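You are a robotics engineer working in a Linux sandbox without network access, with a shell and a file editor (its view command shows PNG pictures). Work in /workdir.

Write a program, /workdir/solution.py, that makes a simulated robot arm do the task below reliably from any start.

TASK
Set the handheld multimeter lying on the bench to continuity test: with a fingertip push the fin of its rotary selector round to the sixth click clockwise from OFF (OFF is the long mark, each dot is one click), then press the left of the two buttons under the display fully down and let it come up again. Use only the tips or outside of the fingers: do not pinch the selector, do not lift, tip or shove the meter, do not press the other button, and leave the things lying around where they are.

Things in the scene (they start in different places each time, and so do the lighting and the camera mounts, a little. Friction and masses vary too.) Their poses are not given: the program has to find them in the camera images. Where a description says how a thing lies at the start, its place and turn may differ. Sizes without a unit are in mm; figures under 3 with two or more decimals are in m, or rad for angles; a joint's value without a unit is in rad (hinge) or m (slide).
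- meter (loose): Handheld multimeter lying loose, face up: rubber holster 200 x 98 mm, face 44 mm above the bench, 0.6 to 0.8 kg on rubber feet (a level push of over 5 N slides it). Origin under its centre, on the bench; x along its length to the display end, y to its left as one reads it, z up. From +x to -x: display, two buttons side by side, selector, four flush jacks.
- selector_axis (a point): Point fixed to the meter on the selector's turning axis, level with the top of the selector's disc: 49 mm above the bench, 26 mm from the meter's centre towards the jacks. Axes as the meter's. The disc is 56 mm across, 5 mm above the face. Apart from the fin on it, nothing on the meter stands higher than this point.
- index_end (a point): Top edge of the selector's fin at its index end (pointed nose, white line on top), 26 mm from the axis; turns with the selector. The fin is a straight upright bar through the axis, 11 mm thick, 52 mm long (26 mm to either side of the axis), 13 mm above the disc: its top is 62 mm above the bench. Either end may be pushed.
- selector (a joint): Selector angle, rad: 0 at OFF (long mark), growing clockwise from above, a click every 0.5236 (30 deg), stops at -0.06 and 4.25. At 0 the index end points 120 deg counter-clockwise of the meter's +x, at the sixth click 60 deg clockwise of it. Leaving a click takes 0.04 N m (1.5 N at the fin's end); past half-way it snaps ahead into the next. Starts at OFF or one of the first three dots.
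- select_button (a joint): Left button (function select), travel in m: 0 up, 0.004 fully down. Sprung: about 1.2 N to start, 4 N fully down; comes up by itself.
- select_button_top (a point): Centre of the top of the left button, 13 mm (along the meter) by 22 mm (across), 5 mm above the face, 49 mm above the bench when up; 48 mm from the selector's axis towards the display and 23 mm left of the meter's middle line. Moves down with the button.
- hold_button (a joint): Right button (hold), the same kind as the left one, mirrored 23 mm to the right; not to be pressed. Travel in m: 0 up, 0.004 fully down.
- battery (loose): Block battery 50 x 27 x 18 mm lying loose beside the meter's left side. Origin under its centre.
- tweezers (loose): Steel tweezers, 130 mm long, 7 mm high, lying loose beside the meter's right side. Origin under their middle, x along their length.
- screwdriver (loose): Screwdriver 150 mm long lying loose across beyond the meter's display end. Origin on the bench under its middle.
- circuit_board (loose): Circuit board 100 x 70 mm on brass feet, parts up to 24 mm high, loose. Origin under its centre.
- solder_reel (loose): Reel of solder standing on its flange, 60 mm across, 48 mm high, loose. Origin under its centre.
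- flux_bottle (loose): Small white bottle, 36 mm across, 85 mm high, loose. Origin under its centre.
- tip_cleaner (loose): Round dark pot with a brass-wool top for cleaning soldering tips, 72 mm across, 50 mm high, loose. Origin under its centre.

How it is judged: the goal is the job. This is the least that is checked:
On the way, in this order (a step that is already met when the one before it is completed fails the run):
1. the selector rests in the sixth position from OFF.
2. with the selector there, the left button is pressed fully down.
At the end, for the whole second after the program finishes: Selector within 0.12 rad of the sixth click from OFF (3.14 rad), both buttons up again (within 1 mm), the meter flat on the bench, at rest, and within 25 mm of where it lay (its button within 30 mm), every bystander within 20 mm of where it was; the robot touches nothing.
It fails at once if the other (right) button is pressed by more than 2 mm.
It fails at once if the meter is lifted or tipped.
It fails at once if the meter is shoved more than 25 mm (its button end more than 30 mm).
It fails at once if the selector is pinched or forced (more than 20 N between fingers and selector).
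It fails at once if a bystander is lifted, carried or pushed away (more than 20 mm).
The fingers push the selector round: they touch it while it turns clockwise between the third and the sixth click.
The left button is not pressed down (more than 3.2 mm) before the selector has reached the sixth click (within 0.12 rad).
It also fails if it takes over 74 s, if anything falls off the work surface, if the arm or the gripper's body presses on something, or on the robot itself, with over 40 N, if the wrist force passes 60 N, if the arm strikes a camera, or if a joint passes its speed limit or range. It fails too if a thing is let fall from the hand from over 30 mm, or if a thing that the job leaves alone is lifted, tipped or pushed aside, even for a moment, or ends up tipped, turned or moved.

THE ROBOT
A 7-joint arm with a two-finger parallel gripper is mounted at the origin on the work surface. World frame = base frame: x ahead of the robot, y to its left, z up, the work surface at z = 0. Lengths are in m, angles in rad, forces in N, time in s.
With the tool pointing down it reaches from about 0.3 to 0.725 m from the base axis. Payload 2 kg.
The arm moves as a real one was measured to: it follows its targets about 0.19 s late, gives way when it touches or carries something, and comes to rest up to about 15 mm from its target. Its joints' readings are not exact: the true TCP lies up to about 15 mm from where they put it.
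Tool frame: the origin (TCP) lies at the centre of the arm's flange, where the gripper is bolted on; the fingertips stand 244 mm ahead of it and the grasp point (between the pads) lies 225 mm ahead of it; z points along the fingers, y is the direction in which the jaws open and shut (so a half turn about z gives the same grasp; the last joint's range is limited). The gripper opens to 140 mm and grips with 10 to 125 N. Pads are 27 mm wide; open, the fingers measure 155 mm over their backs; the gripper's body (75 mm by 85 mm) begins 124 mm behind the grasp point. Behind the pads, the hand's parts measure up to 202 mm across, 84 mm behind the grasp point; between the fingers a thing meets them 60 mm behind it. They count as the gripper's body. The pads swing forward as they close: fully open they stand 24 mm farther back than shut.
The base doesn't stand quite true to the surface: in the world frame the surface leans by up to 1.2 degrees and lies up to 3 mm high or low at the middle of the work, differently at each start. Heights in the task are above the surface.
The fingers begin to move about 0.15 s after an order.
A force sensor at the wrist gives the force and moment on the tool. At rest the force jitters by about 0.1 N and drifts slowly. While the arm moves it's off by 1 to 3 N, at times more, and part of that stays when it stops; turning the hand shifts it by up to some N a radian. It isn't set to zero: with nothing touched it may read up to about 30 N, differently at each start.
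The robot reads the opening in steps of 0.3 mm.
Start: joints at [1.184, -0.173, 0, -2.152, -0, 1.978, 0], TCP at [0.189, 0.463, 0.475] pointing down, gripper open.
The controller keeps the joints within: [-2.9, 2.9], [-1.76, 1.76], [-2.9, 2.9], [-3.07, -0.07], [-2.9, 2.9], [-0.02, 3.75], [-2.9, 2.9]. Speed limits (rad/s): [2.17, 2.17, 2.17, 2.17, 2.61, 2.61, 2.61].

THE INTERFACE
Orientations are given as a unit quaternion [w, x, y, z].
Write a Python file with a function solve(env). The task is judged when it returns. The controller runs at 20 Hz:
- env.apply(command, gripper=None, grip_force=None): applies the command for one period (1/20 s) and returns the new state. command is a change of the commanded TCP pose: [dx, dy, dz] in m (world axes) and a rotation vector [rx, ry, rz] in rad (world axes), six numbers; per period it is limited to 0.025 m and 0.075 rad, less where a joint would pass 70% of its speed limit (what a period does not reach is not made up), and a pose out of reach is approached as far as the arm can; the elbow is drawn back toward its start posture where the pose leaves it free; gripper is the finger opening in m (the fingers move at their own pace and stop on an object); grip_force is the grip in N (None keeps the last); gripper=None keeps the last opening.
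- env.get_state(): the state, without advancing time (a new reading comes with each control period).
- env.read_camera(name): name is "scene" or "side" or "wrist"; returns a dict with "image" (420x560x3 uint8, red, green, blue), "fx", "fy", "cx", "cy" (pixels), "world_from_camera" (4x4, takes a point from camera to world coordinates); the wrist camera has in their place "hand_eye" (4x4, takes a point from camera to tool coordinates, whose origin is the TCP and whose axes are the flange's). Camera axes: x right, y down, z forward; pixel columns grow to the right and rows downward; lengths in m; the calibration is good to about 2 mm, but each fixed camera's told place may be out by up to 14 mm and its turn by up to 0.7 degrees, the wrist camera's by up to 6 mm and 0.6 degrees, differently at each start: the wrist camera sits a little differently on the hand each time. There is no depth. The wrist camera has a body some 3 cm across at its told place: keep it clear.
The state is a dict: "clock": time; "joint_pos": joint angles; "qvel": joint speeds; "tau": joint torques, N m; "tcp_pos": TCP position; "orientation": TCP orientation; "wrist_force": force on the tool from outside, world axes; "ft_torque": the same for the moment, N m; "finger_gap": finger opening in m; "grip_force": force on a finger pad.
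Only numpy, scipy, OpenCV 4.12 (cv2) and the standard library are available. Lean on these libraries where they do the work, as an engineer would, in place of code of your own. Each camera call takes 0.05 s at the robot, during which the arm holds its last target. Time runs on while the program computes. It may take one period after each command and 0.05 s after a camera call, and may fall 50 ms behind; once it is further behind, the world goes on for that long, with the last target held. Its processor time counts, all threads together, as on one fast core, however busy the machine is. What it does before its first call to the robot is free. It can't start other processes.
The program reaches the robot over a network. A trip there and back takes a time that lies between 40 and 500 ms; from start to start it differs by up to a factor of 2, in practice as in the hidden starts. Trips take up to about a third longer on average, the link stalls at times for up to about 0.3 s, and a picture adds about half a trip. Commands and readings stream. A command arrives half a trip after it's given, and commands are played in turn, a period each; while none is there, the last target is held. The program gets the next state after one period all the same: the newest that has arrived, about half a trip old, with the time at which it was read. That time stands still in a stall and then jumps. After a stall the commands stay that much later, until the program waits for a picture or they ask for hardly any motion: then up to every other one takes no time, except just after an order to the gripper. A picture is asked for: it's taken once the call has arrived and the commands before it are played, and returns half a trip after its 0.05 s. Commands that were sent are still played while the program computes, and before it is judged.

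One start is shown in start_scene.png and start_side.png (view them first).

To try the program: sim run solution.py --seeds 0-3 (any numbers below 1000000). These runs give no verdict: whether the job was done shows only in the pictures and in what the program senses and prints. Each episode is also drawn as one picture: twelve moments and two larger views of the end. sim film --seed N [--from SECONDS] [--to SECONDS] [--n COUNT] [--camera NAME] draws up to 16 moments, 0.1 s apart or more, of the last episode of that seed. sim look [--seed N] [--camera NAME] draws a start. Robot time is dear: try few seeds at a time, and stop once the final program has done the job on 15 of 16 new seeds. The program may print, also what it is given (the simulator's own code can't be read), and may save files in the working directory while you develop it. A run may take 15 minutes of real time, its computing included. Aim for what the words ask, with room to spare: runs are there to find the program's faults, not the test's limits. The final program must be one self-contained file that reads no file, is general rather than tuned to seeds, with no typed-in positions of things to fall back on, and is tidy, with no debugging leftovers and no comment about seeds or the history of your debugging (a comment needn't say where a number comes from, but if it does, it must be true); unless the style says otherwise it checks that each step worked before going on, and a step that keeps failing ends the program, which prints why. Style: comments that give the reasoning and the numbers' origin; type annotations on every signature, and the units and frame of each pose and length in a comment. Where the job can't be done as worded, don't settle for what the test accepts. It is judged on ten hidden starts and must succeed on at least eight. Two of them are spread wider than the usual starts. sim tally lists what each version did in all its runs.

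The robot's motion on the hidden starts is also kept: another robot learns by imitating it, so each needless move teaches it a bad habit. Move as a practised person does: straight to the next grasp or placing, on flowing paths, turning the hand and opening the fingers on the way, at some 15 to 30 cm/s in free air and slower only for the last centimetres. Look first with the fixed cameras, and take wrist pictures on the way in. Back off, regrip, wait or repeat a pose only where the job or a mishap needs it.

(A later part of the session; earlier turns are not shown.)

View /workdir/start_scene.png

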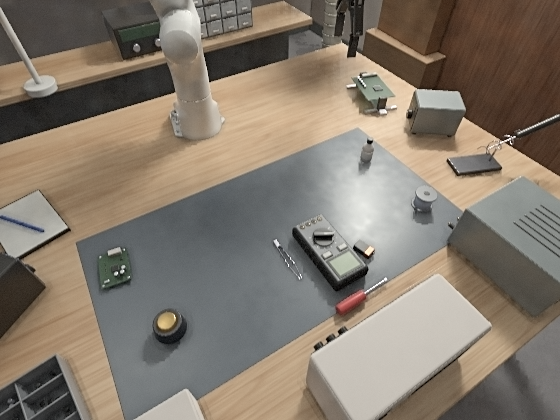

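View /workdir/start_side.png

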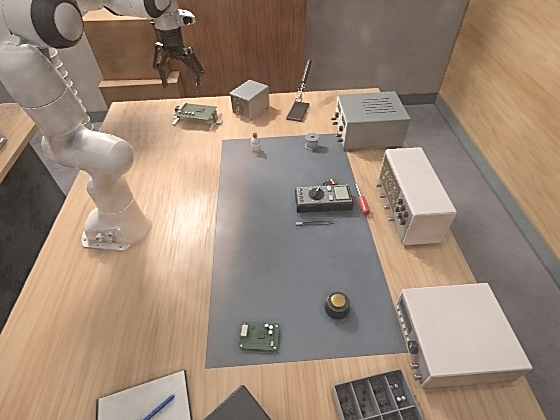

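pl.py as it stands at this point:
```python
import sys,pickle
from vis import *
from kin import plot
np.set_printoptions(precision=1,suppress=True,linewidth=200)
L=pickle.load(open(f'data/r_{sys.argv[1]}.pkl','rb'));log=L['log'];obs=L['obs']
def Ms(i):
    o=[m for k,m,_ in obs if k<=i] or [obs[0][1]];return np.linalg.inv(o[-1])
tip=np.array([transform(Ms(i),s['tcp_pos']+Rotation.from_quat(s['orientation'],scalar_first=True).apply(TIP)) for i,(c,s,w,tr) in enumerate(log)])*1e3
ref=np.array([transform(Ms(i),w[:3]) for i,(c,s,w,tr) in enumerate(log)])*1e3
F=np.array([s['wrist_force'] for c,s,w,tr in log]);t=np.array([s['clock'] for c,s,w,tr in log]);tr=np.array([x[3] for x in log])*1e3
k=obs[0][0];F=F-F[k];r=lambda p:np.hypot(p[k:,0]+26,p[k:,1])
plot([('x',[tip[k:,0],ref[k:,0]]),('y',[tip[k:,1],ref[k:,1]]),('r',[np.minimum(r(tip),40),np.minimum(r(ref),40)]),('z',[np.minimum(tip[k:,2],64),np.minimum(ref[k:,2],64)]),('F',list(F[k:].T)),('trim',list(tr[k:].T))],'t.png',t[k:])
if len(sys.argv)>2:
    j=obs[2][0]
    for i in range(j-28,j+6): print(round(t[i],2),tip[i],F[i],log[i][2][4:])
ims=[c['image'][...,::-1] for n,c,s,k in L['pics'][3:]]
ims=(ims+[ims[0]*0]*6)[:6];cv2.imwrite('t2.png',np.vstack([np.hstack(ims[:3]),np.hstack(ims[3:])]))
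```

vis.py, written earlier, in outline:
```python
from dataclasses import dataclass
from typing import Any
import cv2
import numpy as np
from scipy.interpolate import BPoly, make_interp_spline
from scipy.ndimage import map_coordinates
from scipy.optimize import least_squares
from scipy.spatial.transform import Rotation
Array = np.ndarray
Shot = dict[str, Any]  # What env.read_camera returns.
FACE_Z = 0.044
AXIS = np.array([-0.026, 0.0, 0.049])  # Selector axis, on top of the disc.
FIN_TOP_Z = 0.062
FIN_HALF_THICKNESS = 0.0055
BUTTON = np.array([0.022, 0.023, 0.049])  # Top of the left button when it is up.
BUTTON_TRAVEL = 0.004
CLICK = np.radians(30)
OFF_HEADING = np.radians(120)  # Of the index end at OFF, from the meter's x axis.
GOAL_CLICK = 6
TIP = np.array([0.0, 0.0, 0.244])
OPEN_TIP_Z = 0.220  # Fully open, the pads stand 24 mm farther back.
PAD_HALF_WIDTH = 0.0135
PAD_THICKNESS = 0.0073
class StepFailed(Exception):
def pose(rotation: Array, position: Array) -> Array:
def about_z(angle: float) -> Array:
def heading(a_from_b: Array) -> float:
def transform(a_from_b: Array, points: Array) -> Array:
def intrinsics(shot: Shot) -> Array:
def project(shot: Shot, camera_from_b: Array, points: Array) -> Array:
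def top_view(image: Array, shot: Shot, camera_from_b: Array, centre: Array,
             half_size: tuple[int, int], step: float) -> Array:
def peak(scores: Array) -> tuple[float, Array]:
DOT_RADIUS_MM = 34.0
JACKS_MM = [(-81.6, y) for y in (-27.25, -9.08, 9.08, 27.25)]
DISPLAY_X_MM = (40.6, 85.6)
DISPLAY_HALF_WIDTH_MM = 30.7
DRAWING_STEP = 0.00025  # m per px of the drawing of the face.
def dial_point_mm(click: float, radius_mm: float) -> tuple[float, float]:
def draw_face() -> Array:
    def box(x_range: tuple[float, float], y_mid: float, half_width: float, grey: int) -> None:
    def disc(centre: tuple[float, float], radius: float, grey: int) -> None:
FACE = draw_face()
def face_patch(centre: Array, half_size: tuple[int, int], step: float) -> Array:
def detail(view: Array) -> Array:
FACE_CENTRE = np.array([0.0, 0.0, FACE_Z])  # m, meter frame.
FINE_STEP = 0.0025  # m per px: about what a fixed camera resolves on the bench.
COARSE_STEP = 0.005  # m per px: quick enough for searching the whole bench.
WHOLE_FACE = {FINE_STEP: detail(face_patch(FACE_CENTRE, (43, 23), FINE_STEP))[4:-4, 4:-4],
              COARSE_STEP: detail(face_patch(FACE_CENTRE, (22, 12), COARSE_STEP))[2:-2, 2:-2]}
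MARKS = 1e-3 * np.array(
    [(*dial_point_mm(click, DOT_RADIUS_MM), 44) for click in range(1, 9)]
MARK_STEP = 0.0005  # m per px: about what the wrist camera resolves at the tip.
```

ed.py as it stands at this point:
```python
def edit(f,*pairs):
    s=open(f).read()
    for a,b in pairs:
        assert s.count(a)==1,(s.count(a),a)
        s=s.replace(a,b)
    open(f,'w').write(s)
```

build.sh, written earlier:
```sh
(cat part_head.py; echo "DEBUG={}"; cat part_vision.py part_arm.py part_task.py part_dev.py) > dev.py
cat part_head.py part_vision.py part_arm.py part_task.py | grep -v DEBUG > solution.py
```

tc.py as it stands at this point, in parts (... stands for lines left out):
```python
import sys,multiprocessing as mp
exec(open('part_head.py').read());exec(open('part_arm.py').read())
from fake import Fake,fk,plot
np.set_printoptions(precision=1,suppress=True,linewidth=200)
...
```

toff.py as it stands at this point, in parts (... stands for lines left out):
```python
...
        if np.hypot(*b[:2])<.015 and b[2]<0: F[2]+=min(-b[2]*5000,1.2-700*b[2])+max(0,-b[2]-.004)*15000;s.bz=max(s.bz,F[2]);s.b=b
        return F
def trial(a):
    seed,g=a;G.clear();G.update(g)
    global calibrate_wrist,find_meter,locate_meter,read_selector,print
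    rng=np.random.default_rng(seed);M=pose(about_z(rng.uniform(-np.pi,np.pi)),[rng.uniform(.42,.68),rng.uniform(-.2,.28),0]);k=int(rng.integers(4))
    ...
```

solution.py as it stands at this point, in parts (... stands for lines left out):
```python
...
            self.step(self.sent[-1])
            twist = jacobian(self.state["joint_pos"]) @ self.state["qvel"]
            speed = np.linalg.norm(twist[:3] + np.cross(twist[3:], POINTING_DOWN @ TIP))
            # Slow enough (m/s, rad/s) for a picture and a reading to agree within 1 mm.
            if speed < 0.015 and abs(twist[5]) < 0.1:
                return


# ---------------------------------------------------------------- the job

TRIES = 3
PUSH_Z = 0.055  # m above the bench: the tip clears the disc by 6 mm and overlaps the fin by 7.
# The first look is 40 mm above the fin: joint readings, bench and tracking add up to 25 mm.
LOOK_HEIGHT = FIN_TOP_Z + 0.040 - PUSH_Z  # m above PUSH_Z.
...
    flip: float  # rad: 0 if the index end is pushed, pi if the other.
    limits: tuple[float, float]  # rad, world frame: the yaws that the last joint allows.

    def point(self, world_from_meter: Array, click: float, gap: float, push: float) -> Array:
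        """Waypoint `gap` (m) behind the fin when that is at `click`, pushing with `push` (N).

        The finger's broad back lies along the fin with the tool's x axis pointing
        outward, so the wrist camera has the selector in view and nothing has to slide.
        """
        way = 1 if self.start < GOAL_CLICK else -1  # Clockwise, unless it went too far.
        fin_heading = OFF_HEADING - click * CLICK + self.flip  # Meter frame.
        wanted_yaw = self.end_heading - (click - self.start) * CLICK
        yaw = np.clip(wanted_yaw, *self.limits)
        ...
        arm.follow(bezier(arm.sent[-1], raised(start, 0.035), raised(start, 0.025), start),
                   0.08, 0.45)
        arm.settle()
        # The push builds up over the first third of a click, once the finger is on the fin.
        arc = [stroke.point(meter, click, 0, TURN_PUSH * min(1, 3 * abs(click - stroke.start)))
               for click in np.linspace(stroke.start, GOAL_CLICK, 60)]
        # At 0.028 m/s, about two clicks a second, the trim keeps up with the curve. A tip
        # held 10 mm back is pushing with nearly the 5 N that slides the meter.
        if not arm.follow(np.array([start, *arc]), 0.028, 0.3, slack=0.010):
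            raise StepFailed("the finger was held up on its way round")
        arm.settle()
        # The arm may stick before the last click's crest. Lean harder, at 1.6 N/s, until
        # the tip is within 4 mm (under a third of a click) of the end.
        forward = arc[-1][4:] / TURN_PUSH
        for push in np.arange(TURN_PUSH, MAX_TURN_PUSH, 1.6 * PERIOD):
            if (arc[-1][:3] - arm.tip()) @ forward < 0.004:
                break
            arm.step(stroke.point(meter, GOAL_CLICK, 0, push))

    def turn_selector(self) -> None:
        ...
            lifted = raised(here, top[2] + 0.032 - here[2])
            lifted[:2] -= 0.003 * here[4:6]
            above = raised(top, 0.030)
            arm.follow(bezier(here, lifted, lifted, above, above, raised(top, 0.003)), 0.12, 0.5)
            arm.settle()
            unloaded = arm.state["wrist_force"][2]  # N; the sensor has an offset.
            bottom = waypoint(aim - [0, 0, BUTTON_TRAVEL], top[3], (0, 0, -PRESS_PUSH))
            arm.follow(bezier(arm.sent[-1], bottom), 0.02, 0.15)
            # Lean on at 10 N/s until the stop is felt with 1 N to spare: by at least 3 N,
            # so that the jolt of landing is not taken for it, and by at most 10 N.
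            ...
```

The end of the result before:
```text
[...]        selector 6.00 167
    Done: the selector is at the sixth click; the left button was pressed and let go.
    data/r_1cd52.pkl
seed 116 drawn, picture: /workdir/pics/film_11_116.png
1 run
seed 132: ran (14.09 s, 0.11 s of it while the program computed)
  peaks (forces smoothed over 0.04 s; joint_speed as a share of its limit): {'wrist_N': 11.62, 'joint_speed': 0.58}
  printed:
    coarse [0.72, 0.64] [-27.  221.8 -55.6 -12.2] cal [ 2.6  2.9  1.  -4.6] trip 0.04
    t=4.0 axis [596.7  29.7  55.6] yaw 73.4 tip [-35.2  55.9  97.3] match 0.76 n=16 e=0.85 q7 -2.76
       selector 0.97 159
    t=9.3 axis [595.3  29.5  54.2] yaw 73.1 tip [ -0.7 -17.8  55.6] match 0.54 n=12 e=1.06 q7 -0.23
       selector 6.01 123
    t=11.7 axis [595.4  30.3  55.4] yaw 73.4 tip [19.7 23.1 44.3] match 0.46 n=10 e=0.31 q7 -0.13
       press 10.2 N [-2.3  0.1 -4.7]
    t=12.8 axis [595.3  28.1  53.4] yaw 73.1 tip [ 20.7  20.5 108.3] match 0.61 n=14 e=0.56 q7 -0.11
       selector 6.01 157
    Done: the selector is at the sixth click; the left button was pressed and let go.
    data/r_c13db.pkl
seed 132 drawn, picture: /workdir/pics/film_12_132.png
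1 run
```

```bash
cd /workdir; python pl.py 1cd52; cat > endst.py <<'E'
import glob,pickle
from vis import *
np.set_printoptions(precision=1,suppress=True,linewidth=200)
for f in sorted(glob.glob('data/r_*.pkl')):
    L=pickle.load(open(f,'rb'));log=L['log'];k=L['obs'][1][0];k0=L['obs'][0][0];w=log[k-1][2];d=w[4:]/np.linalg.norm(w[4:])
    tip=lambda s:s['tcp_pos']+Rotation.from_quat(s['orientation'],scalar_first=True).apply(TIP)
    ks=[i for i in range(k0,k) if np.linalg.norm(log[i][2][4:])>.3];z=[transform(np.linalg.inv(L['obs'][0][1]),tip(log[i][1]))[2]*1e3 for i in ks]
    print(f,'push %.2f'%np.linalg.norm(w[4:]),'drift along %.1f'%(1e3*d@(transform(L['obs'][1][1],AXIS)-transform(L['obs'][0][1],AXIS))),'z %.1f..%.1f'%(min(z),max(z)),'ahead',np.array([1e3*d@(tip(log[i][1])-w[:3]) for i in range(k-16,k)]))
E
python endst.py
```

View /workdir/t.png

View /workdir/t2.png

```text
data/r_1cd52.pkl push 1.40 drift along -2.0 z 54.2..57.6 ahead [-11.4 -10.6  -9.5  -8.   -6.   -4.2  -3.6  -3.1  -2.6  -1.8  -1.3  -0.9  -0.7  -0.6  -0.5  -0.5]
data/r_28336.pkl push 1.40 drift along 1.9 z 53.4..56.4 ahead [-10.1  -9.6  -9.   -8.2  -7.2  -6.   -4.3  -2.2  -0.1   1.1   1.4   1.5   1.6   1.7   1.7   1.8]
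data/r_29250.pkl push 1.40 drift along 1.2 z 51.4..58.0 ahead [-10.8 -10.1  -9.2  -8.   -6.7  -5.1  -3.3  -1.5  -0.1   0.4   0.6   0.8   0.9   1.    1.    1.1]
data/r_2cf29.pkl push 1.40 drift along -0.6 z 53.3..56.8 ahead [-11.2 -10.2  -9.1  -7.   -4.8  -3.1  -2.3  -1.7  -1.1  -0.6  -0.3  -0.1  -0.1  -0.1  -0.1  -0.1]
data/r_6df2e.pkl push 1.40 drift along 2.5 z 53.3..55.8 ahead [-9.  -8.8 -8.4 -7.8 -7.1 -6.  -4.8 -3.4 -1.7  0.   1.5  2.4  2.5  2.5  2.5  2.5]
data/r_b2097.pkl push 1.40 drift along 0.1 z 51.3..58.1 ahead [-11.  -10.2  -9.2  -7.8  -5.9  -3.6  -1.7  -0.9  -0.5  -0.3  -0.    0.1   0.3   0.4   0.4   0.2]
data/r_c13db.pkl push 1.40 drift along -0.2 z 53.9..57.3 ahead [-11.8 -11.2 -10.4  -9.5  -8.1  -6.3  -3.9  -1.6  -0.9  -0.5  -0.5  -0.5  -0.5  -0.5  -0.5  -0.4]
data/r_cc333.pkl push 1.40 drift along 0.1 z 53.0..57.5 ahead [-10.8  -9.8  -8.6  -7.1  -5.5  -3.7  -2.   -0.8  -0.4  -0.4  -0.6  -0.5  -0.4  -0.4  -0.3  -0.3]
data/r_d23c9.pkl push 1.40 drift along -0.2 z 52.9..57.0 ahead [-11.5 -10.7  -9.8  -8.6  -7.   -5.3  -3.4  -1.6  -0.4  -0.2  -0.2  -0.2  -0.1   0.    0.1   0.2]
data/r_ec82d.pkl push 1.40 drift along 0.9 z 52.1..58.2 ahead [-11.1 -10.5  -9.6  -8.5  -7.1  -5.4  -3.4  -1.3   0.3   1.    1.2   1.1   1.1   1.1   1.    1. ]
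```

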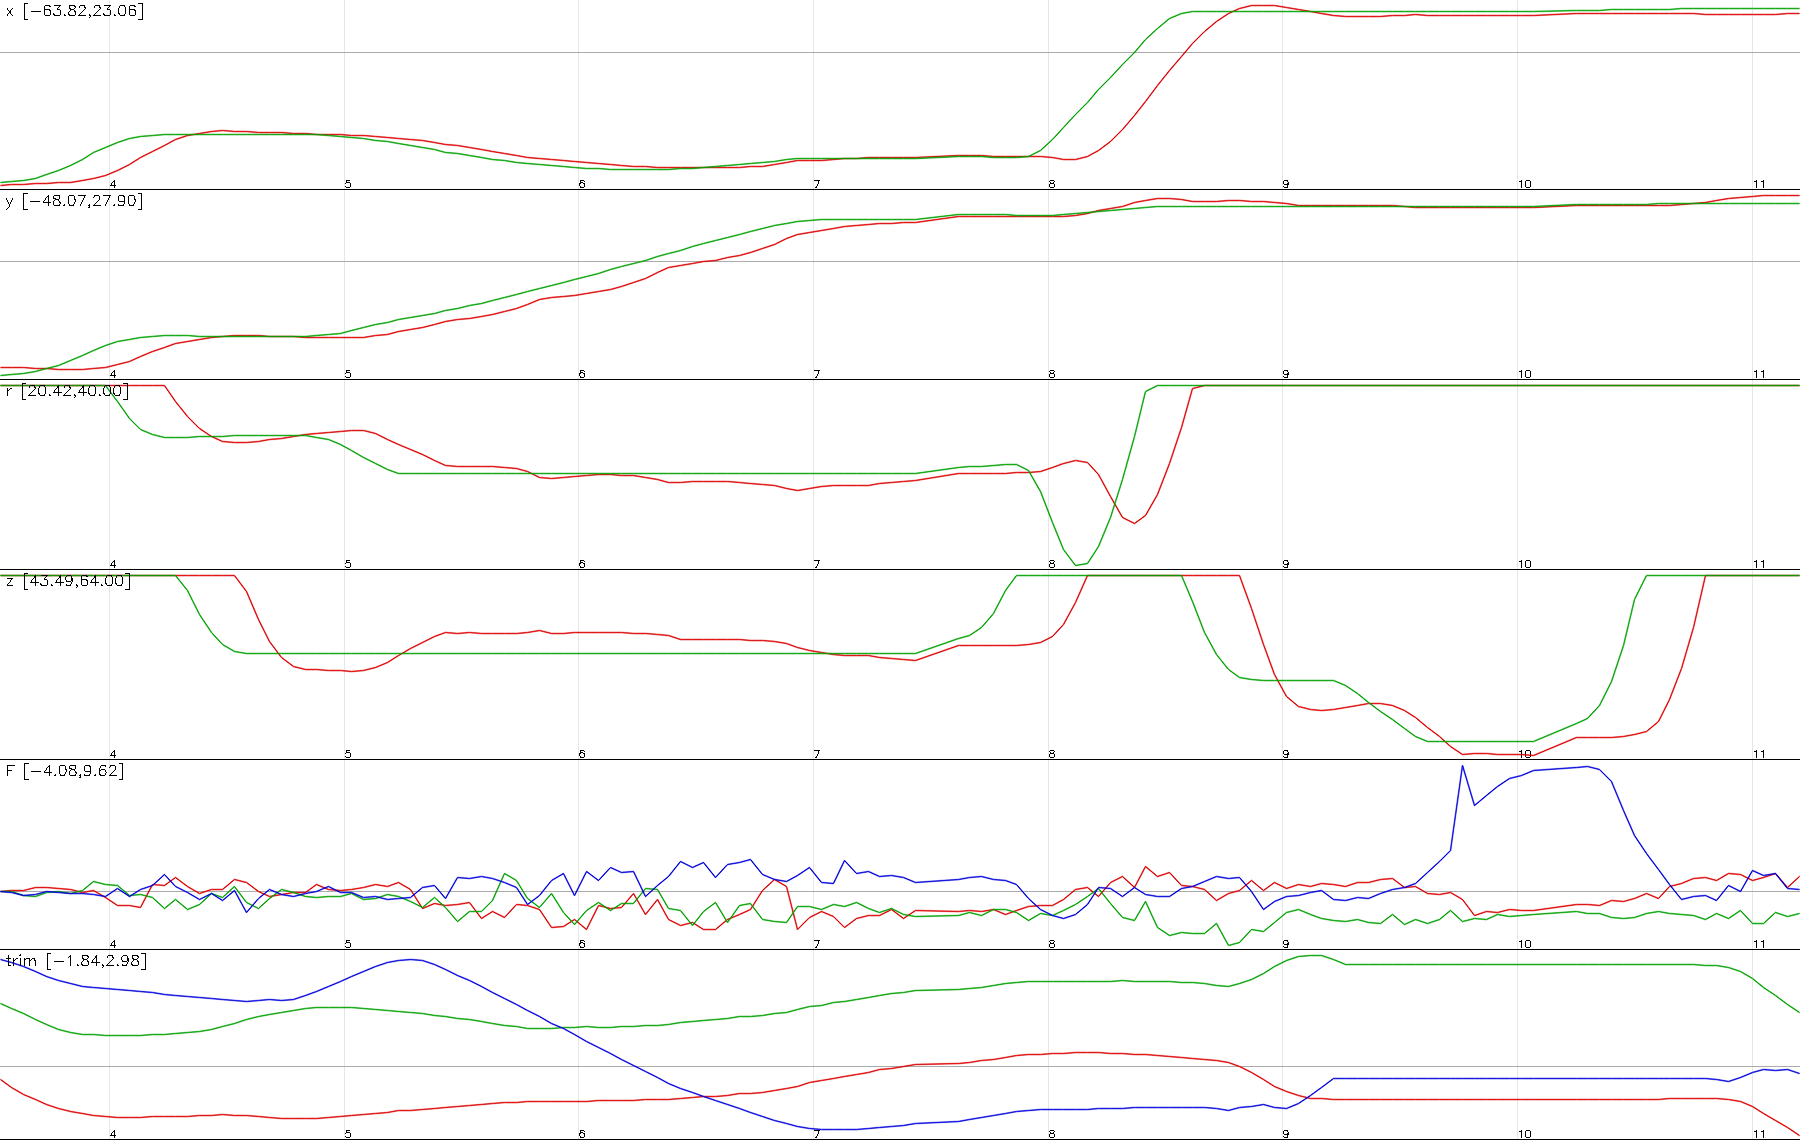

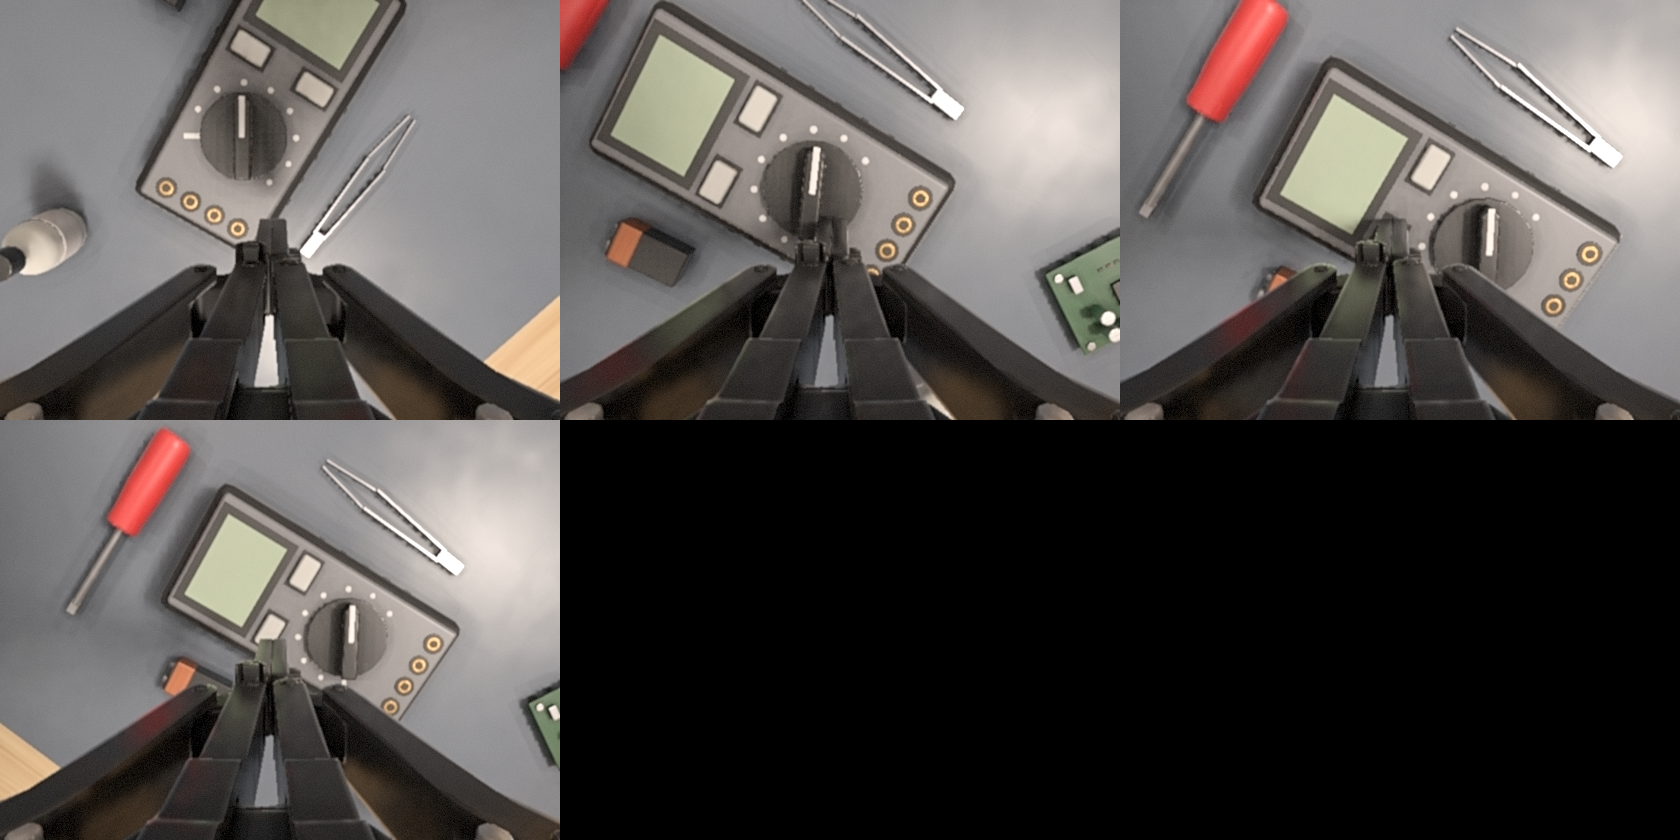

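```bash
cd /workdir; python - <<'E'
from ed import edit
edit('part_vision.py',('= 0.0047','= 0.005'))
edit('part_arm.py',('''            # Slow enough (m/s, rad/s) for a picture and a reading to agree within 1 mm.
            if speed < 0.015 and abs(twist[5]) < 0.1:
''','''            # Slow enough (m/s, rad/s) for a picture and a reading to agree within 1 mm,
            # and near the end (m) rather than halted on the way by a stall of the link.
            near = np.linalg.norm(self.sent[-1][:3] - self.tip()) < 0.008
            if near and speed < 0.015 and abs(twist[5]) < 0.1:
'''))
edit('part_task.py',('PUSH_Z = 0.055  # m above the bench: the tip clears the disc by 6 mm and overlaps the fin by 7.','PUSH_Z = 0.0545  # m above the bench: 5.5 mm clear of the disc, 7.5 mm below the top of the fin.'),
('''    def point(self,''','''    @property
    def way(self) -> int:
        """1 for clockwise; -1 for back again, should the selector have gone too far."""
        return 1 if self.start < GOAL_CLICK else -1

    def point(self,'''),
('''        way = 1 if self.start < GOAL_CLICK else -1  # Clockwise, unless it went too far.
''','''        way = self.way
'''),
('''        # The push builds up over the first third of a click, once the finger is on the fin.
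''','''        # The stroke ends a little short, as the fin snaps ahead into the click by itself.
        end = GOAL_CLICK - 0.2 * stroke.way
        # The push builds up over the first third of a click, once the finger is on the fin.
'''),
('np.linspace(stroke.start, GOAL_CLICK, 60)','np.linspace(stroke.start, end, 60)'),
('''        # At 0.028 m/s, about two clicks a second, the trim keeps up with the curve. A tip
        # held 10 mm back is pushing with nearly the 5 N that slides the meter.
        if not arm.follow(np.array([start, *arc]), 0.028, 0.3, slack=0.010):''','''        # At 0.028 m/s, about two clicks a second, the tip keeps within 5 mm of the curve.
        # Farther off, it is jammed, and going on would shove the meter.
        if not arm.follow(np.array([start, *arc]), 0.028, 0.3, slack=0.009):'''),
('''the tip is within 4 mm (under a third of a click) of the end.''','''the tip is within 3 mm (a quarter of a click) of the end, and so past half-way.'''),
('@ forward < 0.004','@ forward < 0.003'),('stroke.point(meter, GOAL_CLICK, 0, push)','stroke.point(meter, end, 0, push)'),
('raised(top, 0.003)), 0.12','raised(top, 0.005)), 0.12'),('bottom), 0.02, 0.15','bottom), 0.022, 0.15'))
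E
sh build.sh; sed -i 's/;G.clear();G.update(g)//' toff.py; OMP_NUM_THREADS=1 python toff.py 48 "[{}]"; awk 'length>100{print FILENAME": "FNR}' solution.py; cat solution.py | sed -n '110,700p'
```

```text
{} t zmin zmax rmin rmax F press lat retries drift
  [13.2 53.6 56.8 12.7 14.8  2.3  9.7  1.   0.   2.4]
  [11.1 52.5 55.5 11.1 13.9  1.8  8.4  0.2  0.   0.6]
  [17.7 54.2 58.  13.5 16.6  2.9 10.7  2.3  1.   4.1]
solution.py: 252
solution.py: 306
    for axis, (line, i) in enumerate([(scores[row], column), (scores[:, column], row)]):
        if 0 < i < len(line) - 1:  # Vertex of the parabola through three neighbours.
            bend = 2 * line[i] - line[i - 1] - line[i + 1]
            place[axis] += 0.5 * (line[i + 1] - line[i - 1]) / max(bend, 1e-9)
    return best, place - (np.array(scores.shape[::-1]) - 1) / 2


# ---------------------------------------------------------------- seeing the meter

# Layout of the face (mm, meter frame), measured in wrist pictures from several sides.
DOT_RADIUS_MM = 34.0
JACKS_MM = [(-81.6, y) for y in (-27.25, -9.08, 9.08, 27.25)]
DISPLAY_X_MM = (40.6, 85.6)
DISPLAY_HALF_WIDTH_MM = 30.7
DRAWING_STEP = 0.00025  # m per px of the drawing of the face.


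def dial_point_mm(click: float, radius_mm: float) -> tuple[float, float]:
    """Place (mm, meter frame) at `radius_mm` from the axis, toward a click."""
    angle = OFF_HEADING - click * CLICK
    return 1e3 * AXIS[0] + radius_mm * np.cos(angle), radius_mm * np.sin(angle)


def draw_face() -> Array:
    """Grey drawing of the meter from above, centred on its origin, without the fin."""
    x, y = np.meshgrid(np.arange(-440, 441), np.arange(-240, 241))
    x, y = 1e3 * DRAWING_STEP * x, 1e3 * DRAWING_STEP * y  # mm, meter frame.
    face = np.full(x.shape, 110, np.float32)  # Grey levels are those of a typical picture.

    def box(x_range: tuple[float, float], y_mid: float, half_width: float, grey: int) -> None:
        face[(x > x_range[0]) & (x < x_range[1]) & (abs(y - y_mid) < half_width)] = grey

    def disc(centre: tuple[float, float], radius: float, grey: int) -> None:
        face[np.hypot(x - centre[0], y - centre[1]) < radius] = grey

    box((-99, 99), 0, 48, 50)  # Holster.
    box((-94, 94), 0, 42.3, 145)  # Face.
    box((34.3, 92), 0, 37, 85)  # Display's frame.
    box(DISPLAY_X_MM, 0, DISPLAY_HALF_WIDTH_MM, 190)
    for side in (-23, 23):  # Buttons in their dark surrounds.
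        box((13.5, 30.5), side, 13, 75)
        box((15.5, 28.5), side, 11, 215)
    for jack in JACKS_MM:
        for radius, grey in ((7.0, 85), (5.0, 185), (2.6, 85)):
            disc(jack, radius, grey)
    disc(dial_point_mm(0, 0), 28, 75)
    for click in range(1, 9):
        disc(dial_point_mm(click, DOT_RADIUS_MM), 2.2, 220)
    for radius in np.arange(30.5, 37.1, 0.5):  # The long OFF mark.
        disc(dial_point_mm(0, radius), 1.8, 220)
    return face


FACE = draw_face()


def face_patch(centre: Array, half_size: tuple[int, int], step: float) -> Array:
    """The drawing round `centre` (m, meter frame) as top_view would show it."""
    zoom = step / DRAWING_STEP
    corner = (np.array(FACE.shape[::-1]) - 1) / 2 + centre[:2] / DRAWING_STEP
    corner -= zoom * np.array(half_size)
    return cv2.warpAffine(cv2.GaussianBlur(FACE, (0, 0), 0.7 * zoom),
                          np.column_stack([zoom * np.eye(2), corner]),
                          (2 * half_size[0] + 1, 2 * half_size[1] + 1),
                          flags=cv2.INTER_LINEAR | cv2.WARP_INVERSE_MAP)


def detail(view: Array) -> Array:
    """A top view less its slow shading, so that glare and shadows count for little."""
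    return view - cv2.GaussianBlur(view, (0, 0), 5)


FACE_CENTRE = np.array([0.0, 0.0, FACE_Z])  # m, meter frame.
FINE_STEP = 0.0025  # m per px: about what a fixed camera resolves on the bench.
COARSE_STEP = 0.005  # m per px: quick enough for searching the whole bench.
WHOLE_FACE = {FINE_STEP: detail(face_patch(FACE_CENTRE, (43, 23), FINE_STEP))[4:-4, 4:-4],
              COARSE_STEP: detail(face_patch(FACE_CENTRE, (22, 12), COARSE_STEP))[2:-2, 2:-2]}

# Marks that show up well enough to be located one by one (m, meter frame).
MARKS = 1e-3 * np.array(
    [(*dial_point_mm(click, DOT_RADIUS_MM), 44) for click in range(1, 9)]
    + [(*jack, 44.5) for jack in JACKS_MM]
    + [(x, side * DISPLAY_HALF_WIDTH_MM, 45.1) for x in DISPLAY_X_MM for side in (-1, 1)])
MARK_STEP = 0.0005  # m per px: about what the wrist camera resolves at the tip.
MARK_HALF_PX = [8] * 8 + [15] * 4 + [9] * 4  # Each patch holds its mark and no other.
MARK_PATCHES = [face_patch(mark, (half, half), MARK_STEP)
                for mark, half in zip(MARKS, MARK_HALF_PX)]


def grey(shot: Shot) -> Array:
    """The picture as floating-point grey levels."""
    return cv2.cvtColor(shot["image"], cv2.COLOR_RGB2GRAY).astype(np.float32)


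def search_face(image: Array, shot: Shot, camera_from_b: Array, yaws: Array,
                reach: float, step: float = FINE_STEP) -> tuple[float, Array]:
    """Best match (correlation, b_from_meter) of the whole face.

    The meter is taken to stand on b's x-y plane, within `reach` (m) of b's origin and
    at one of the `yaws` (rad). `step` (m per px) is the resolution of the search.
    """
    template = WHOLE_FACE[step]
    half_size = tuple(side // 2 + round(reach / step) for side in template.shape[::-1])
    matches = []
    for yaw in yaws:
        turn = pose(about_z(yaw), np.zeros(3))
        view = top_view(image, shot, camera_from_b @ turn, FACE_CENTRE, half_size, step)
        view = detail(view)
        view[::2] += 4  # Faint stripes keep blank areas, where correlation is 0/0, from matching.
        score, offset = peak(cv2.matchTemplate(view, template, cv2.TM_CCOEFF_NORMED))
        matches.append((score, turn @ pose(np.eye(3), [*(step * offset), 0])))
    return max(matches, key=lambda match: match[0])


def index_contrast(shot: Shot, camera_from_meter: Array, clicks: Array) -> Array:
    """How much brighter than its flanks the fin's white line is, were it at `clicks`."""
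    # Samples (m) along the line and on the dark fin top and disc to either side of it.
    along, across = np.meshgrid(np.linspace(0.005, 0.022, 12), [0.0, -0.0045, 0.0045])
    strip = np.stack([along, across, np.full_like(along, FIN_TOP_Z - AXIS[2])], axis=-1)
    points = np.array([AXIS + strip @ about_z(OFF_HEADING - c * CLICK).T for c in clicks])
    pixels = project(shot, camera_from_meter, points)
    levels = map_coordinates(grey(shot), [pixels[..., 1], pixels[..., 0]], order=1)
    return (levels[:, 0] - levels[:, 1:].mean(axis=1)).mean(axis=1)


def find_meter(shots: list[Shot]) -> tuple[Array, int]:
    """Rough world_from_meter and the selector's click, from the fixed cameras."""
    views = [(grey(shot), shot, np.linalg.inv(shot["world_from_camera"])) for shot in shots]
    # The search covers the arm's reach ahead of it, at every heading.
    world_from_area = pose(np.eye(3), [0.5, 0.0, 0.0])
    candidates = []
    for image, shot, camera_from_world in views:
        _, area_from_meter = search_face(
            cv2.GaussianBlur(image, (0, 0), 1), shot, camera_from_world @ world_from_area,
            np.radians(np.arange(0, 360, 10)), 0.45, COARSE_STEP)
        guess = world_from_area @ area_from_meter
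        # Each camera then looks closely there, as their told poses disagree by some cm.
        sightings = []
        for close_image, close_shot, close_from_world in views:
            score, shift = search_face(close_image, close_shot, close_from_world @ guess,
                                       np.radians(np.arange(-8, 9, 2)), 0.05)
            if score > 0.4:  # The meter itself typically scores 0.55 to 0.75.
                contrast = index_contrast(close_shot, close_from_world @ guess @ shift, np.arange(4))
                sightings.append((score, guess @ shift, contrast))
        candidates.append(sightings)
    sightings = max(candidates, key=lambda seen: sum(score for score, _, _ in seen))
    if not sightings:
        raise StepFailed("the fixed cameras do not show the meter")
    _, poses, contrasts = zip(*sightings)
    mean = np.mean(poses, axis=0)
    return pose(about_z(heading(mean)), mean[:3, 3]), int(np.argmax(np.sum(contrasts, axis=0)))


def hidden_by_hand(shot: Shot, camera_from_tool: Array) -> Array:
    """Mask of the wrist picture's pixels that the shut gripper may cover."""
    near_edge = project(shot, camera_from_tool, TIP - [PAD_HALF_WIDTH, 0, 0])
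    # Right half of its outline (px from the tip's near edge), with a margin.
    right = np.array([(20, -6), (22, 20), (36, 26), (38, 44), (85, 44), (300, 200), (300, 300)])
    outline = near_edge + np.vstack([right, right[::-1] * [-1, 1]])
    mask = np.zeros(shot["image"].shape[:2], np.uint8)
    return cv2.fillPoly(mask, [outline.round().astype(np.int32)], 1).astype(bool)


def locate_meter(shot: Shot, camera_from_tool: Array, guess: Array, reach: float) -> Array:
    """camera_from_meter in a wrist picture, from a `guess` good to `reach` (m)."""
    image, hidden = grey(shot), hidden_by_hand(shot, camera_from_tool)
    blanked = np.where(hidden, np.median(image[~hidden]), image)
    score, shift = search_face(cv2.GaussianBlur(blanked, (0, 0), 2), shot, guess,
                               np.radians(np.arange(-6, 7, 2)), reach)
    camera_from_meter = guess @ shift
    matrix = intrinsics(shot)
    # The first window (px) allows for a wrong height, yet is short of the next mark.
    for window in (14, 5, 3):
        points, pixels = [], []
        for mark, patch in zip(MARKS, MARK_PATCHES):
            half = patch.shape[0] // 2 + window
            view = top_view(image, shot, camera_from_meter, mark, (half, half), MARK_STEP)
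            match, offset = peak(cv2.matchTemplate(view, patch, cv2.TM_CCOEFF_NORMED))
            pixel = project(shot, camera_from_meter, mark + [*(MARK_STEP * offset), 0])
            column, row = pixel.round().astype(int)
            inside = 8 <= column < image.shape[1] - 8 and 8 <= row < image.shape[0] - 8
            if match > 0.75 and inside and not hidden[row, column]:
                points.append(mark)
                pixels.append(pixel)
        if len(points) < 6:
            raise StepFailed(f"only {len(points)} of the meter's marks are in view")
        points, pixels = np.array(points), np.array(pixels)

        def moved(twist: Array) -> Array:
            """The pose turned (rad) and shifted (m) in the meter frame."""
            return camera_from_meter @ pose(Rotation.from_rotvec(twist[:3]).as_matrix(), twist[3:])

        def misfit(twist: Array) -> Array:
            return (project(shot, moved(twist), points) - pixels).ravel()

        # A robust loss, as a shadow or a glint may displace a mark.
        fit = least_squares(misfit, np.zeros(6), loss="soft_l1", f_scale=0.3, x_scale="jac", max_nfev=20)
        camera_from_meter = moved(fit.x)
    errors = np.linalg.norm(fit.fun.reshape(-1, 2), axis=1)  # px.
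    if np.sum(errors < 1.0) < 6:
        raise StepFailed("the marks in the wrist picture do not fit the meter")
    return camera_from_meter


def read_selector(shot: Shot, camera_from_meter: Array) -> float:
    """The selector's position, in clicks from OFF, in a wrist picture."""
    clicks = np.arange(-0.5, 8.5, 0.04)
    contrast = index_contrast(shot, camera_from_meter, clicks)
    if contrast.max() < 50:  # Grey levels; in plain view the line gives over 100.
        raise StepFailed("the selector's white line is not in view")
    # The line is broad, so take the middle of the peak rather than its highest sample.
    near = abs(clicks - clicks[np.argmax(contrast)]) < 0.5
    return float(np.average(clicks, weights=near * np.maximum(contrast - 0.6 * contrast.max(), 0)))


# ---------------------------------------------------------------- seeing the fingers

# The shut tip touches things this much farther from the camera (m) than the open pads
# suggest; measured against the known height of the button's stop.
TIP_DEPTH_CORRECTION = 0.005


def pad_outline(side: int, gap: float) -> list[Array]:
    """Edges of an open pad that the wrist camera sees against the bench.

    Each is a row of points (m, tool frame); `side` is the sign of the pad's y.
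    """
    inner, outer = side * gap / 2, side * (gap / 2 + PAD_THICKNESS)
    x, z = PAD_HALF_WIDTH, OPEN_TIP_Z
    edges = [((-x, inner, z), (x, inner, z)),  # End of the gripping face.
             ((-x, inner, z), (-x, outer, z)),  # End of the flank facing the camera.
             ((-x, outer, z), (-x, outer, z - 0.035)),  # Along the back.
             ((x, inner, z), (x, inner, z - 0.025))]  # Along the gripping face's far side.
    return [np.linspace(start, end, 24)[2:-2] for start, end in edges]


def calibrate_wrist(shot: Shot, gap: float) -> Array:
    """camera_from_tool, corrected so that the open pads lie where the picture has them.

    The told mount may put the fingertip 8 mm out, more than the fin allows. The pads'
    place in the picture fixes the camera sideways, their known `gap` (m) in depth.
    """
    image = cv2.GaussianBlur(shot["image"].astype(np.float32), (0, 0), 0.8)
    d_column, d_row = cv2.Sobel(image, cv2.CV_32F, 1, 0), cv2.Sobel(image, cv2.CV_32F, 0, 1)
    told = np.linalg.inv(shot["hand_eye"])
    corners = np.array([(-PAD_HALF_WIDTH, side * gap / 2, OPEN_TIP_Z) for side in (-1, 1)])

    def mounted(change: Array) -> Array:
        """The told mount, rolled about the line of sight (rad) and shifted (m)."""
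        return pose(about_z(change[0]), change[1:]) @ told

    camera_from_tool = told
    for window in (26, 5, 2):  # px; the outline's shape is updated between the passes.
        seen = []
        for side, corner in zip((-1, 1), project(shot, camera_from_tool, corners)):
            scores = np.zeros((2 * window + 1,) * 2, np.float32)
            for edge in pad_outline(side, gap):
                pixels = project(shot, camera_from_tool, edge)
                along = (pixels[-1] - pixels[0]) / np.linalg.norm(pixels[-1] - pixels[0])
                across = cv2.addWeighted(d_column, along[1], d_row, -along[0], 0)
                # All colours count, as a pad can be as grey as the mat; the root keeps
                # one glint from outweighing a whole edge.
                power = cv2.transform(across * across, np.ones((1, 3)))
                for pixel in pixels:
                    scores += cv2.getRectSubPix(power, scores.shape, tuple(pixel)) ** 0.25
            seen.append(corner + peak(scores)[1])
        fit = least_squares(lambda change: (project(shot, mounted(change), corners) - seen).ravel(),
                            np.zeros(4))
        camera_from_tool = mounted(fit.x)
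    if abs(fit.x[0]) > 0.025 or np.linalg.norm(fit.x[1:]) > 0.016:  # Beyond any mount's error.
        raise StepFailed("the fingers are not where the wrist camera should see them")
    return pose(np.eye(3), [0, 0, TIP_DEPTH_CORRECTION]) @ camera_from_tool


# ---------------------------------------------------------------- moving the arm

PERIOD = 0.05
ARM_LAG = 0.19
START_JOINTS = np.array([1.184, -0.173, 0, -2.152, 0, 1.978, 0])
# Modified Denavit-Hartenberg rows (a in m, d in m, alpha in rad) of a Franka Panda,
< truncated lines 287-324 >
....array(controls)[:, None], [0, 1])(np.linspace(0, 1, 100))


class Arm:
    """Leads the tip along waypoints, the hand pointing down and the fingers shut.

    Left alone, friction stops the tip some 5 mm short and each newton deflects it some
    3 mm, whereas the fin stands only 13 mm high. So the controller's target is led by
    what friction and the push take, and a slow integral trim removes what remains.
    """

    def __init__(self, env: Any) -> None:
        self.env = env
        self.state = env.get_state()
        self.target = self.world_from_tool()  # The controller's commanded TCP pose.
        self.sent = [waypoint(self.tip(), heading(self.target))]  # One per period.
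        self.trim = np.zeros(3)  # m, world axes.
        self.sliding = np.zeros(7)  # Direction in which each joint is meant to move, -1 to 1.
        self.trip = 0.5  # Shortest network round trip (s) measured so far.

    def world_from_tool(self) -> Array:
        """The TCP's pose as last read."""
        rotation = Rotation.from_quat(self.state["orientation"], scalar_first=True)
        return pose(rotation.as_matrix(), self.state["tcp_pos"])

    def tip(self) -> Array:
        """The tip's position as last read (m, world frame)."""
        return transform(self.world_from_tool(), TIP)

    def lag(self) -> int:
        """Periods from sending a waypoint to reading that the arm is there."""
        return round((ARM_LAG + self.trip) / PERIOD)

    def error(self) -> Array:
        """From the tip to the nearest recent waypoint (m, world axes): lateness is no error."""
        offsets = np.array(self.sent[-self.lag() - STALL_PERIODS:])[:, :3] - self.tip()
        return offsets[np.argmin(np.linalg.norm(offsets, axis=1))]

    def look(self, camera: str) -> Shot:
        """Take a picture; the state afterwards is about as old as the picture."""
        before = self.env.get_state()["clock"]
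        shot = self.env.read_camera(camera)
        self.state = self.env.get_state()
        # A picture takes a period, and a trip and a half; no trip is under 0.04 s.
        self.trip = min(self.trip, max((self.state["clock"] - before - PERIOD) / 1.5, 0.04))
        return shot

    def lead(self, velocity: Array, push: Array) -> Array:
        """Offset of the target (m and rad, world axes) that overcomes friction and gives `push`.

        `velocity` is the wanted one (m/s along the world axes, rad/s of yaw), and `push`
        the force (N, world axes) that the tip is to exert.
        """
        joints = self.state["joint_pos"]
        jac = jacobian(joints)
        drift = ELBOW_RETURN * (START_JOINTS - joints)
        speeds = drift + np.linalg.pinv(jac) @ (np.insert(velocity, 3, [0, 0]) - jac @ drift)
        # A reversal is spread over a few periods, and over more below 0.015 rad/s.
        self.sliding += 0.5 * np.minimum(abs(speeds) / 0.015, 1) * (np.sign(speeds) - self.sliding)
        # Slightly less than all the friction, as too much would carry the tip past its goal.
        torque = 0.95 * JOINT_FRICTION * self.sliding
        torque += jac.T @ np.append(push, np.cross(POINTING_DOWN @ TIP, push))
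        return jac @ np.linalg.solve(JOINT_STIFFNESS + jac.T @ TCP_STIFFNESS @ jac, torque)

    def step(self, point: Array) -> None:
        """Send one period's waypoint."""
        error, push = self.error(), point[4:]
        # The trim must not wind up against a contact. Pressing down pins the tip
        # altogether; a level push holds it back only along the push.
        if push[2] < -0.5:
            error = np.zeros(3)
        elif np.linalg.norm(push) > 0.3:
            error -= push * (push @ error) / (push @ push)
        # Above 0.06 m/s the error is mostly corner cutting, so it is faded out.
        recent = self.sent[-self.lag():]
        speed = np.linalg.norm(point[:3] - recent[0][:3]) / (len(recent) * PERIOD)
        error /= 1 + (speed / 0.06) ** 4
        # The trim takes up about a third of the error per lag, which is well damped.
        self.trim = np.clip(self.trim + 0.35 / self.lag() * error, -0.012, 0.012)
        # The wanted velocity also closes the error, at 3/s, which frees a stuck joint.
        lead = self.lead((point - self.sent[-1])[:4] / PERIOD + np.append(3 * error, 0), push)
        self.sent.append(point)

        rotation = Rotation.from_rotvec(lead[3:]).as_matrix() @ about_z(point[3]) @ POINTING_DOWN
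        position = point[:3] - POINTING_DOWN @ TIP + self.trim + lead[:3]
        turn = Rotation.from_matrix(rotation @ self.target[:3, :3].T).as_rotvec()
        command = np.append(position - self.target[:3, 3], turn)
        self.target = pose(rotation, position)
        self.state = self.env.apply(command, gripper=0.0, grip_force=40)

    def follow(self, path: Array, speed: float, ramp: float, slack: float = np.inf) -> bool:
        """Run along `path` at up to `speed` (m/s), taking `ramp` (s) to start and to stop.

        Stops and returns False if something holds the tip over `slack` (m) off the path.
        """
        # The last joint turns by the change of yaw less that of the arm's bearing.
        wrist = path[:, 3] - np.arctan2(path[:, 1], path[:, 0])
        legs = np.maximum.reduce([np.linalg.norm(np.diff(path[:, :3], axis=0), axis=1) / speed,
                                  abs(np.diff(path[:, 3])) / YAW_RATE,
                                  abs(np.diff(wrist)) / YAW_RATE])
        times = np.append(0, np.cumsum(legs + 1e-6))  # s, at full speed.
        ticks = np.arange(0.5, (max(times[-1], ramp) + ramp) / PERIOD) * PERIOD
        pace = np.sin(np.pi / 2 * np.minimum(np.minimum(ticks, ticks[::-1]) / ramp, 1)) ** 2
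        for point in make_interp_spline(times, path, k=1)(times[-1] * np.cumsum(pace) / pace.sum()):
            self.step(point)
            if np.linalg.norm(self.error()) > slack:
                self.sent.append(waypoint(self.tip(), point[3]))  # Go on from where the tip is.
                return False
        return True

    def settle(self) -> None:
        """Hold the last waypoint until the arm, which lags, has as good as stopped."""
        for _ in range(self.lag() + 2 * STALL_PERIODS):
            self.step(self.sent[-1])
            twist = jacobian(self.state["joint_pos"]) @ self.state["qvel"]
            speed = np.linalg.norm(twist[:3] + np.cross(twist[3:], POINTING_DOWN @ TIP))
            # Slow enough (m/s, rad/s) for a picture and a reading to agree within 1 mm,
            # and near the end (m) rather than halted on the way by a stall of the link.
            near = np.linalg.norm(self.sent[-1][:3] - self.tip()) < 0.008
            if near and speed < 0.015 and abs(twist[5]) < 0.1:
                return


# ---------------------------------------------------------------- the job

TRIES = 3
PUSH_Z = 0.0545  # m above the bench: 5.5 mm clear of the disc, 7.5 mm below the top of the fin.
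# The first look is 40 mm above the fin: joint readings, bench and tracking add up to 25 mm.
LOOK_HEIGHT = FIN_TOP_Z + 0.040 - PUSH_Z  # m above PUSH_Z.
INNER_RADIUS = 0.014  # m from the axis to the pad's near edge: it covers 12 mm of the fin's end.
RUN_UP = 0.008  # m between finger and fin on the way down.
TURN_PUSH = 1.4  # N: about what leaving a click takes at the fin's end.
MAX_TURN_PUSH = 3.5  # N: well short of the 5 N that slides the meter.
PRESS_PUSH = 4.0  # N: what holds the button fully down.
PRESS_FELT = 6.0  # N: the button's 4 N, plus 2 N for the sensor's error.
WRIST_RANGE = 2.72  # rad to either side, of the last joint's 2.9.


def yaw_limits(place: Array) -> tuple[float, float]:
    """Least and greatest yaw (rad) that the last joint allows over `place` (m, world frame)."""
    bearing = np.arctan2(place[1], place[0])  # The joint's angle is about bearing - yaw.
    return bearing - WRIST_RANGE, bearing + WRIST_RANGE


@dataclass
class Stroke:
    """One push of the fin from the click `start` to the sixth."""

    start: int
    end_heading: float  # rad, world frame, unwrapped: where the pushed end points at first.
    flip: float  # rad: 0 if the index end is pushed, pi if the other.
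    limits: tuple[float, float]  # rad, world frame: the yaws that the last joint allows.

    @property
    def way(self) -> int:
        """1 for clockwise; -1 for back again, should the selector have gone too far."""
        return 1 if self.start < GOAL_CLICK else -1

    def point(self, world_from_meter: Array, click: float, gap: float, push: float) -> Array:
        """Waypoint `gap` (m) behind the fin when that is at `click`, pushing with `push` (N).

        The finger's broad back lies along the fin with the tool's x axis pointing
        outward, so the wrist camera has the selector in view and nothing has to slide.
        """
        way = self.way
        fin_heading = OFF_HEADING - click * CLICK + self.flip  # Meter frame.
        wanted_yaw = self.end_heading - (click - self.start) * CLICK
        yaw = np.clip(wanted_yaw, *self.limits)
        skew = yaw - wanted_yaw  # Not 0 only at the end of the last joint's range.
        # Where the pad's near corner goes (m; x along the fin). If the skew swings the
        # pad's far end toward the fin, the corner stands off to make room.
        stand_off = max(0.0, -way * np.tan(skew)) * (0.024 - INNER_RADIUS)
        corner = np.array([INNER_RADIUS, way * (FIN_HALF_THICKNESS + stand_off + gap), 0])
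        centre = corner + about_z(skew) @ [PAD_HALF_WIDTH, way * PAD_THICKNESS, 0]
        tip = about_z(fin_heading) @ centre + [AXIS[0], AXIS[1], PUSH_Z]
        force = world_from_meter[:3, :3] @ about_z(fin_heading) @ [0, -way * push, 0]
        return waypoint(transform(world_from_meter, tip), yaw, force)


def plan_stroke(world_from_meter: Array, click: int, yaw: float) -> Stroke:
    """Choose the end of the fin to push, for a hand now at `yaw` (rad, world frame)."""
    limits = yaw_limits(transform(world_from_meter, AXIS))
    index_heading = heading(world_from_meter) + OFF_HEADING - click * CLICK

    def cost(stroke: Stroke) -> float:
        """Above all stay in the joint's range; then turn the hand least on the way in."""
        ends = stroke.end_heading - np.array([0, GOAL_CLICK - click]) * CLICK
        return 100 * np.sum(abs(ends - np.clip(ends, *limits))) + abs(ends[0] - yaw)

    return min((Stroke(click, index_heading + half_turns * np.pi, half_turns % 2 * np.pi, limits)
                for half_turns in range(-3, 4)), key=cost)


class Job:
    """The steps of the task, and what is known of the meter."""

    def __init__(self, env: Any) -> None:
        self.arm = Arm(env)
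        wrist, gap = self.arm.look("wrist"), self.arm.state["finger_gap"]
        self.arm.step(self.arm.sent[-1])  # The fingers shut while the bench is looked at.
        fixed = [self.arm.look("scene"), self.arm.look("side")]
        self.camera_from_tool = calibrate_wrist(wrist, gap)
        self.world_from_meter, click = find_meter(fixed)
        self.selector = float(click)  # Clicks from OFF, as last seen.

    def observe(self, reach: float) -> Shot:
        """Update the meter's pose, believed good to `reach` (m), from a wrist picture."""
        self.arm.settle()
        shot = self.arm.look("wrist")
        world_from_camera = self.arm.world_from_tool() @ np.linalg.inv(self.camera_from_tool)
        guess = np.linalg.inv(world_from_camera) @ self.world_from_meter
        self.world_from_meter = world_from_camera @ locate_meter(
            shot, self.camera_from_tool, guess, reach)
        return shot

    def observe_selector(self, reach: float) -> None:
        """As observe, and read the selector too."""
        shot = self.observe(reach)
        tool_from_meter = np.linalg.inv(self.arm.world_from_tool()) @ self.world_from_meter
        self.selector = read_selector(shot, self.camera_from_tool @ tool_from_meter)

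    def tip_on_meter(self) -> Array:
        """The tip's position (m, meter frame)."""
        return transform(np.linalg.inv(self.world_from_meter), self.arm.tip())

    def at_goal(self) -> bool:
        """Whether the selector is in the sixth click, or so near that it drops in."""
        return abs(self.selector - GOAL_CLICK) < 0.3

    def plan(self) -> Stroke:
        """The stroke for the selector as last seen."""
        return plan_stroke(self.world_from_meter, round(self.selector), self.arm.sent[-1][3])

    def approach(self) -> None:
        """Go to just above where the stroke begins, and look from there."""
        stroke = self.plan()
        start = stroke.point(self.world_from_meter, stroke.start, RUN_UP, 0)
        for attempt in range(TRIES):
            # Standing 15 mm outward keeps the fingers from hiding the white line. If the
            # view is poor all the same, a higher one from farther out shows more.
            outward = about_z(start[3]) @ [0.015 + 0.025 * attempt, 0, 0]
            goal = raised(waypoint(start[:3] + outward, start[3]), LOOK_HEIGHT + 0.02 * attempt)
            # Stay high, clear of the clutter, until the hand is nearly there.
            here = self.arm.sent[-1]
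            level = max(here[2], goal[2])
            self.arm.follow(bezier(here, raised(here, level - here[2]),
                                   raised(goal, level - goal[2]), goal), 0.3, 0.6)
            try:
                self.observe_selector(0.05)
                return
            except StepFailed as failure:
                print(f"Poor view of the meter: {failure}.")
        raise StepFailed("the wrist camera cannot make out the meter")

    def push_fin(self) -> None:
        """Come down behind the fin and push it round to the sixth click."""
        arm, meter, stroke = self.arm, self.world_from_meter, self.plan()
        start = stroke.point(meter, stroke.start, RUN_UP, 0)
        # All the sideways travel is done before the tip is down at the fin's height.
        arm.follow(bezier(arm.sent[-1], raised(start, 0.035), raised(start, 0.025), start),
                   0.08, 0.45)
        arm.settle()
        # The stroke ends a little short, as the fin snaps ahead into the click by itself.
        end = GOAL_CLICK - 0.2 * stroke.way
        # The push builds up over the first third of a click, once the finger is on the fin.
        arc = [stroke.point(meter, click, 0, TURN_PUSH * min(1, 3 * abs(click - stroke.start)))
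               for click in np.linspace(stroke.start, end, 60)]
        # At 0.028 m/s, about two clicks a second, the tip keeps within 5 mm of the curve.
        # Farther off, it is jammed, and going on would shove the meter.
        if not arm.follow(np.array([start, *arc]), 0.028, 0.3, slack=0.009):
            raise StepFailed("the finger was held up on its way round")
        arm.settle()
        # The arm may stick before the last click's crest. Lean harder, at 1.6 N/s, until
        # the tip is within 3 mm (a quarter of a click) of the end, and so past half-way.
```

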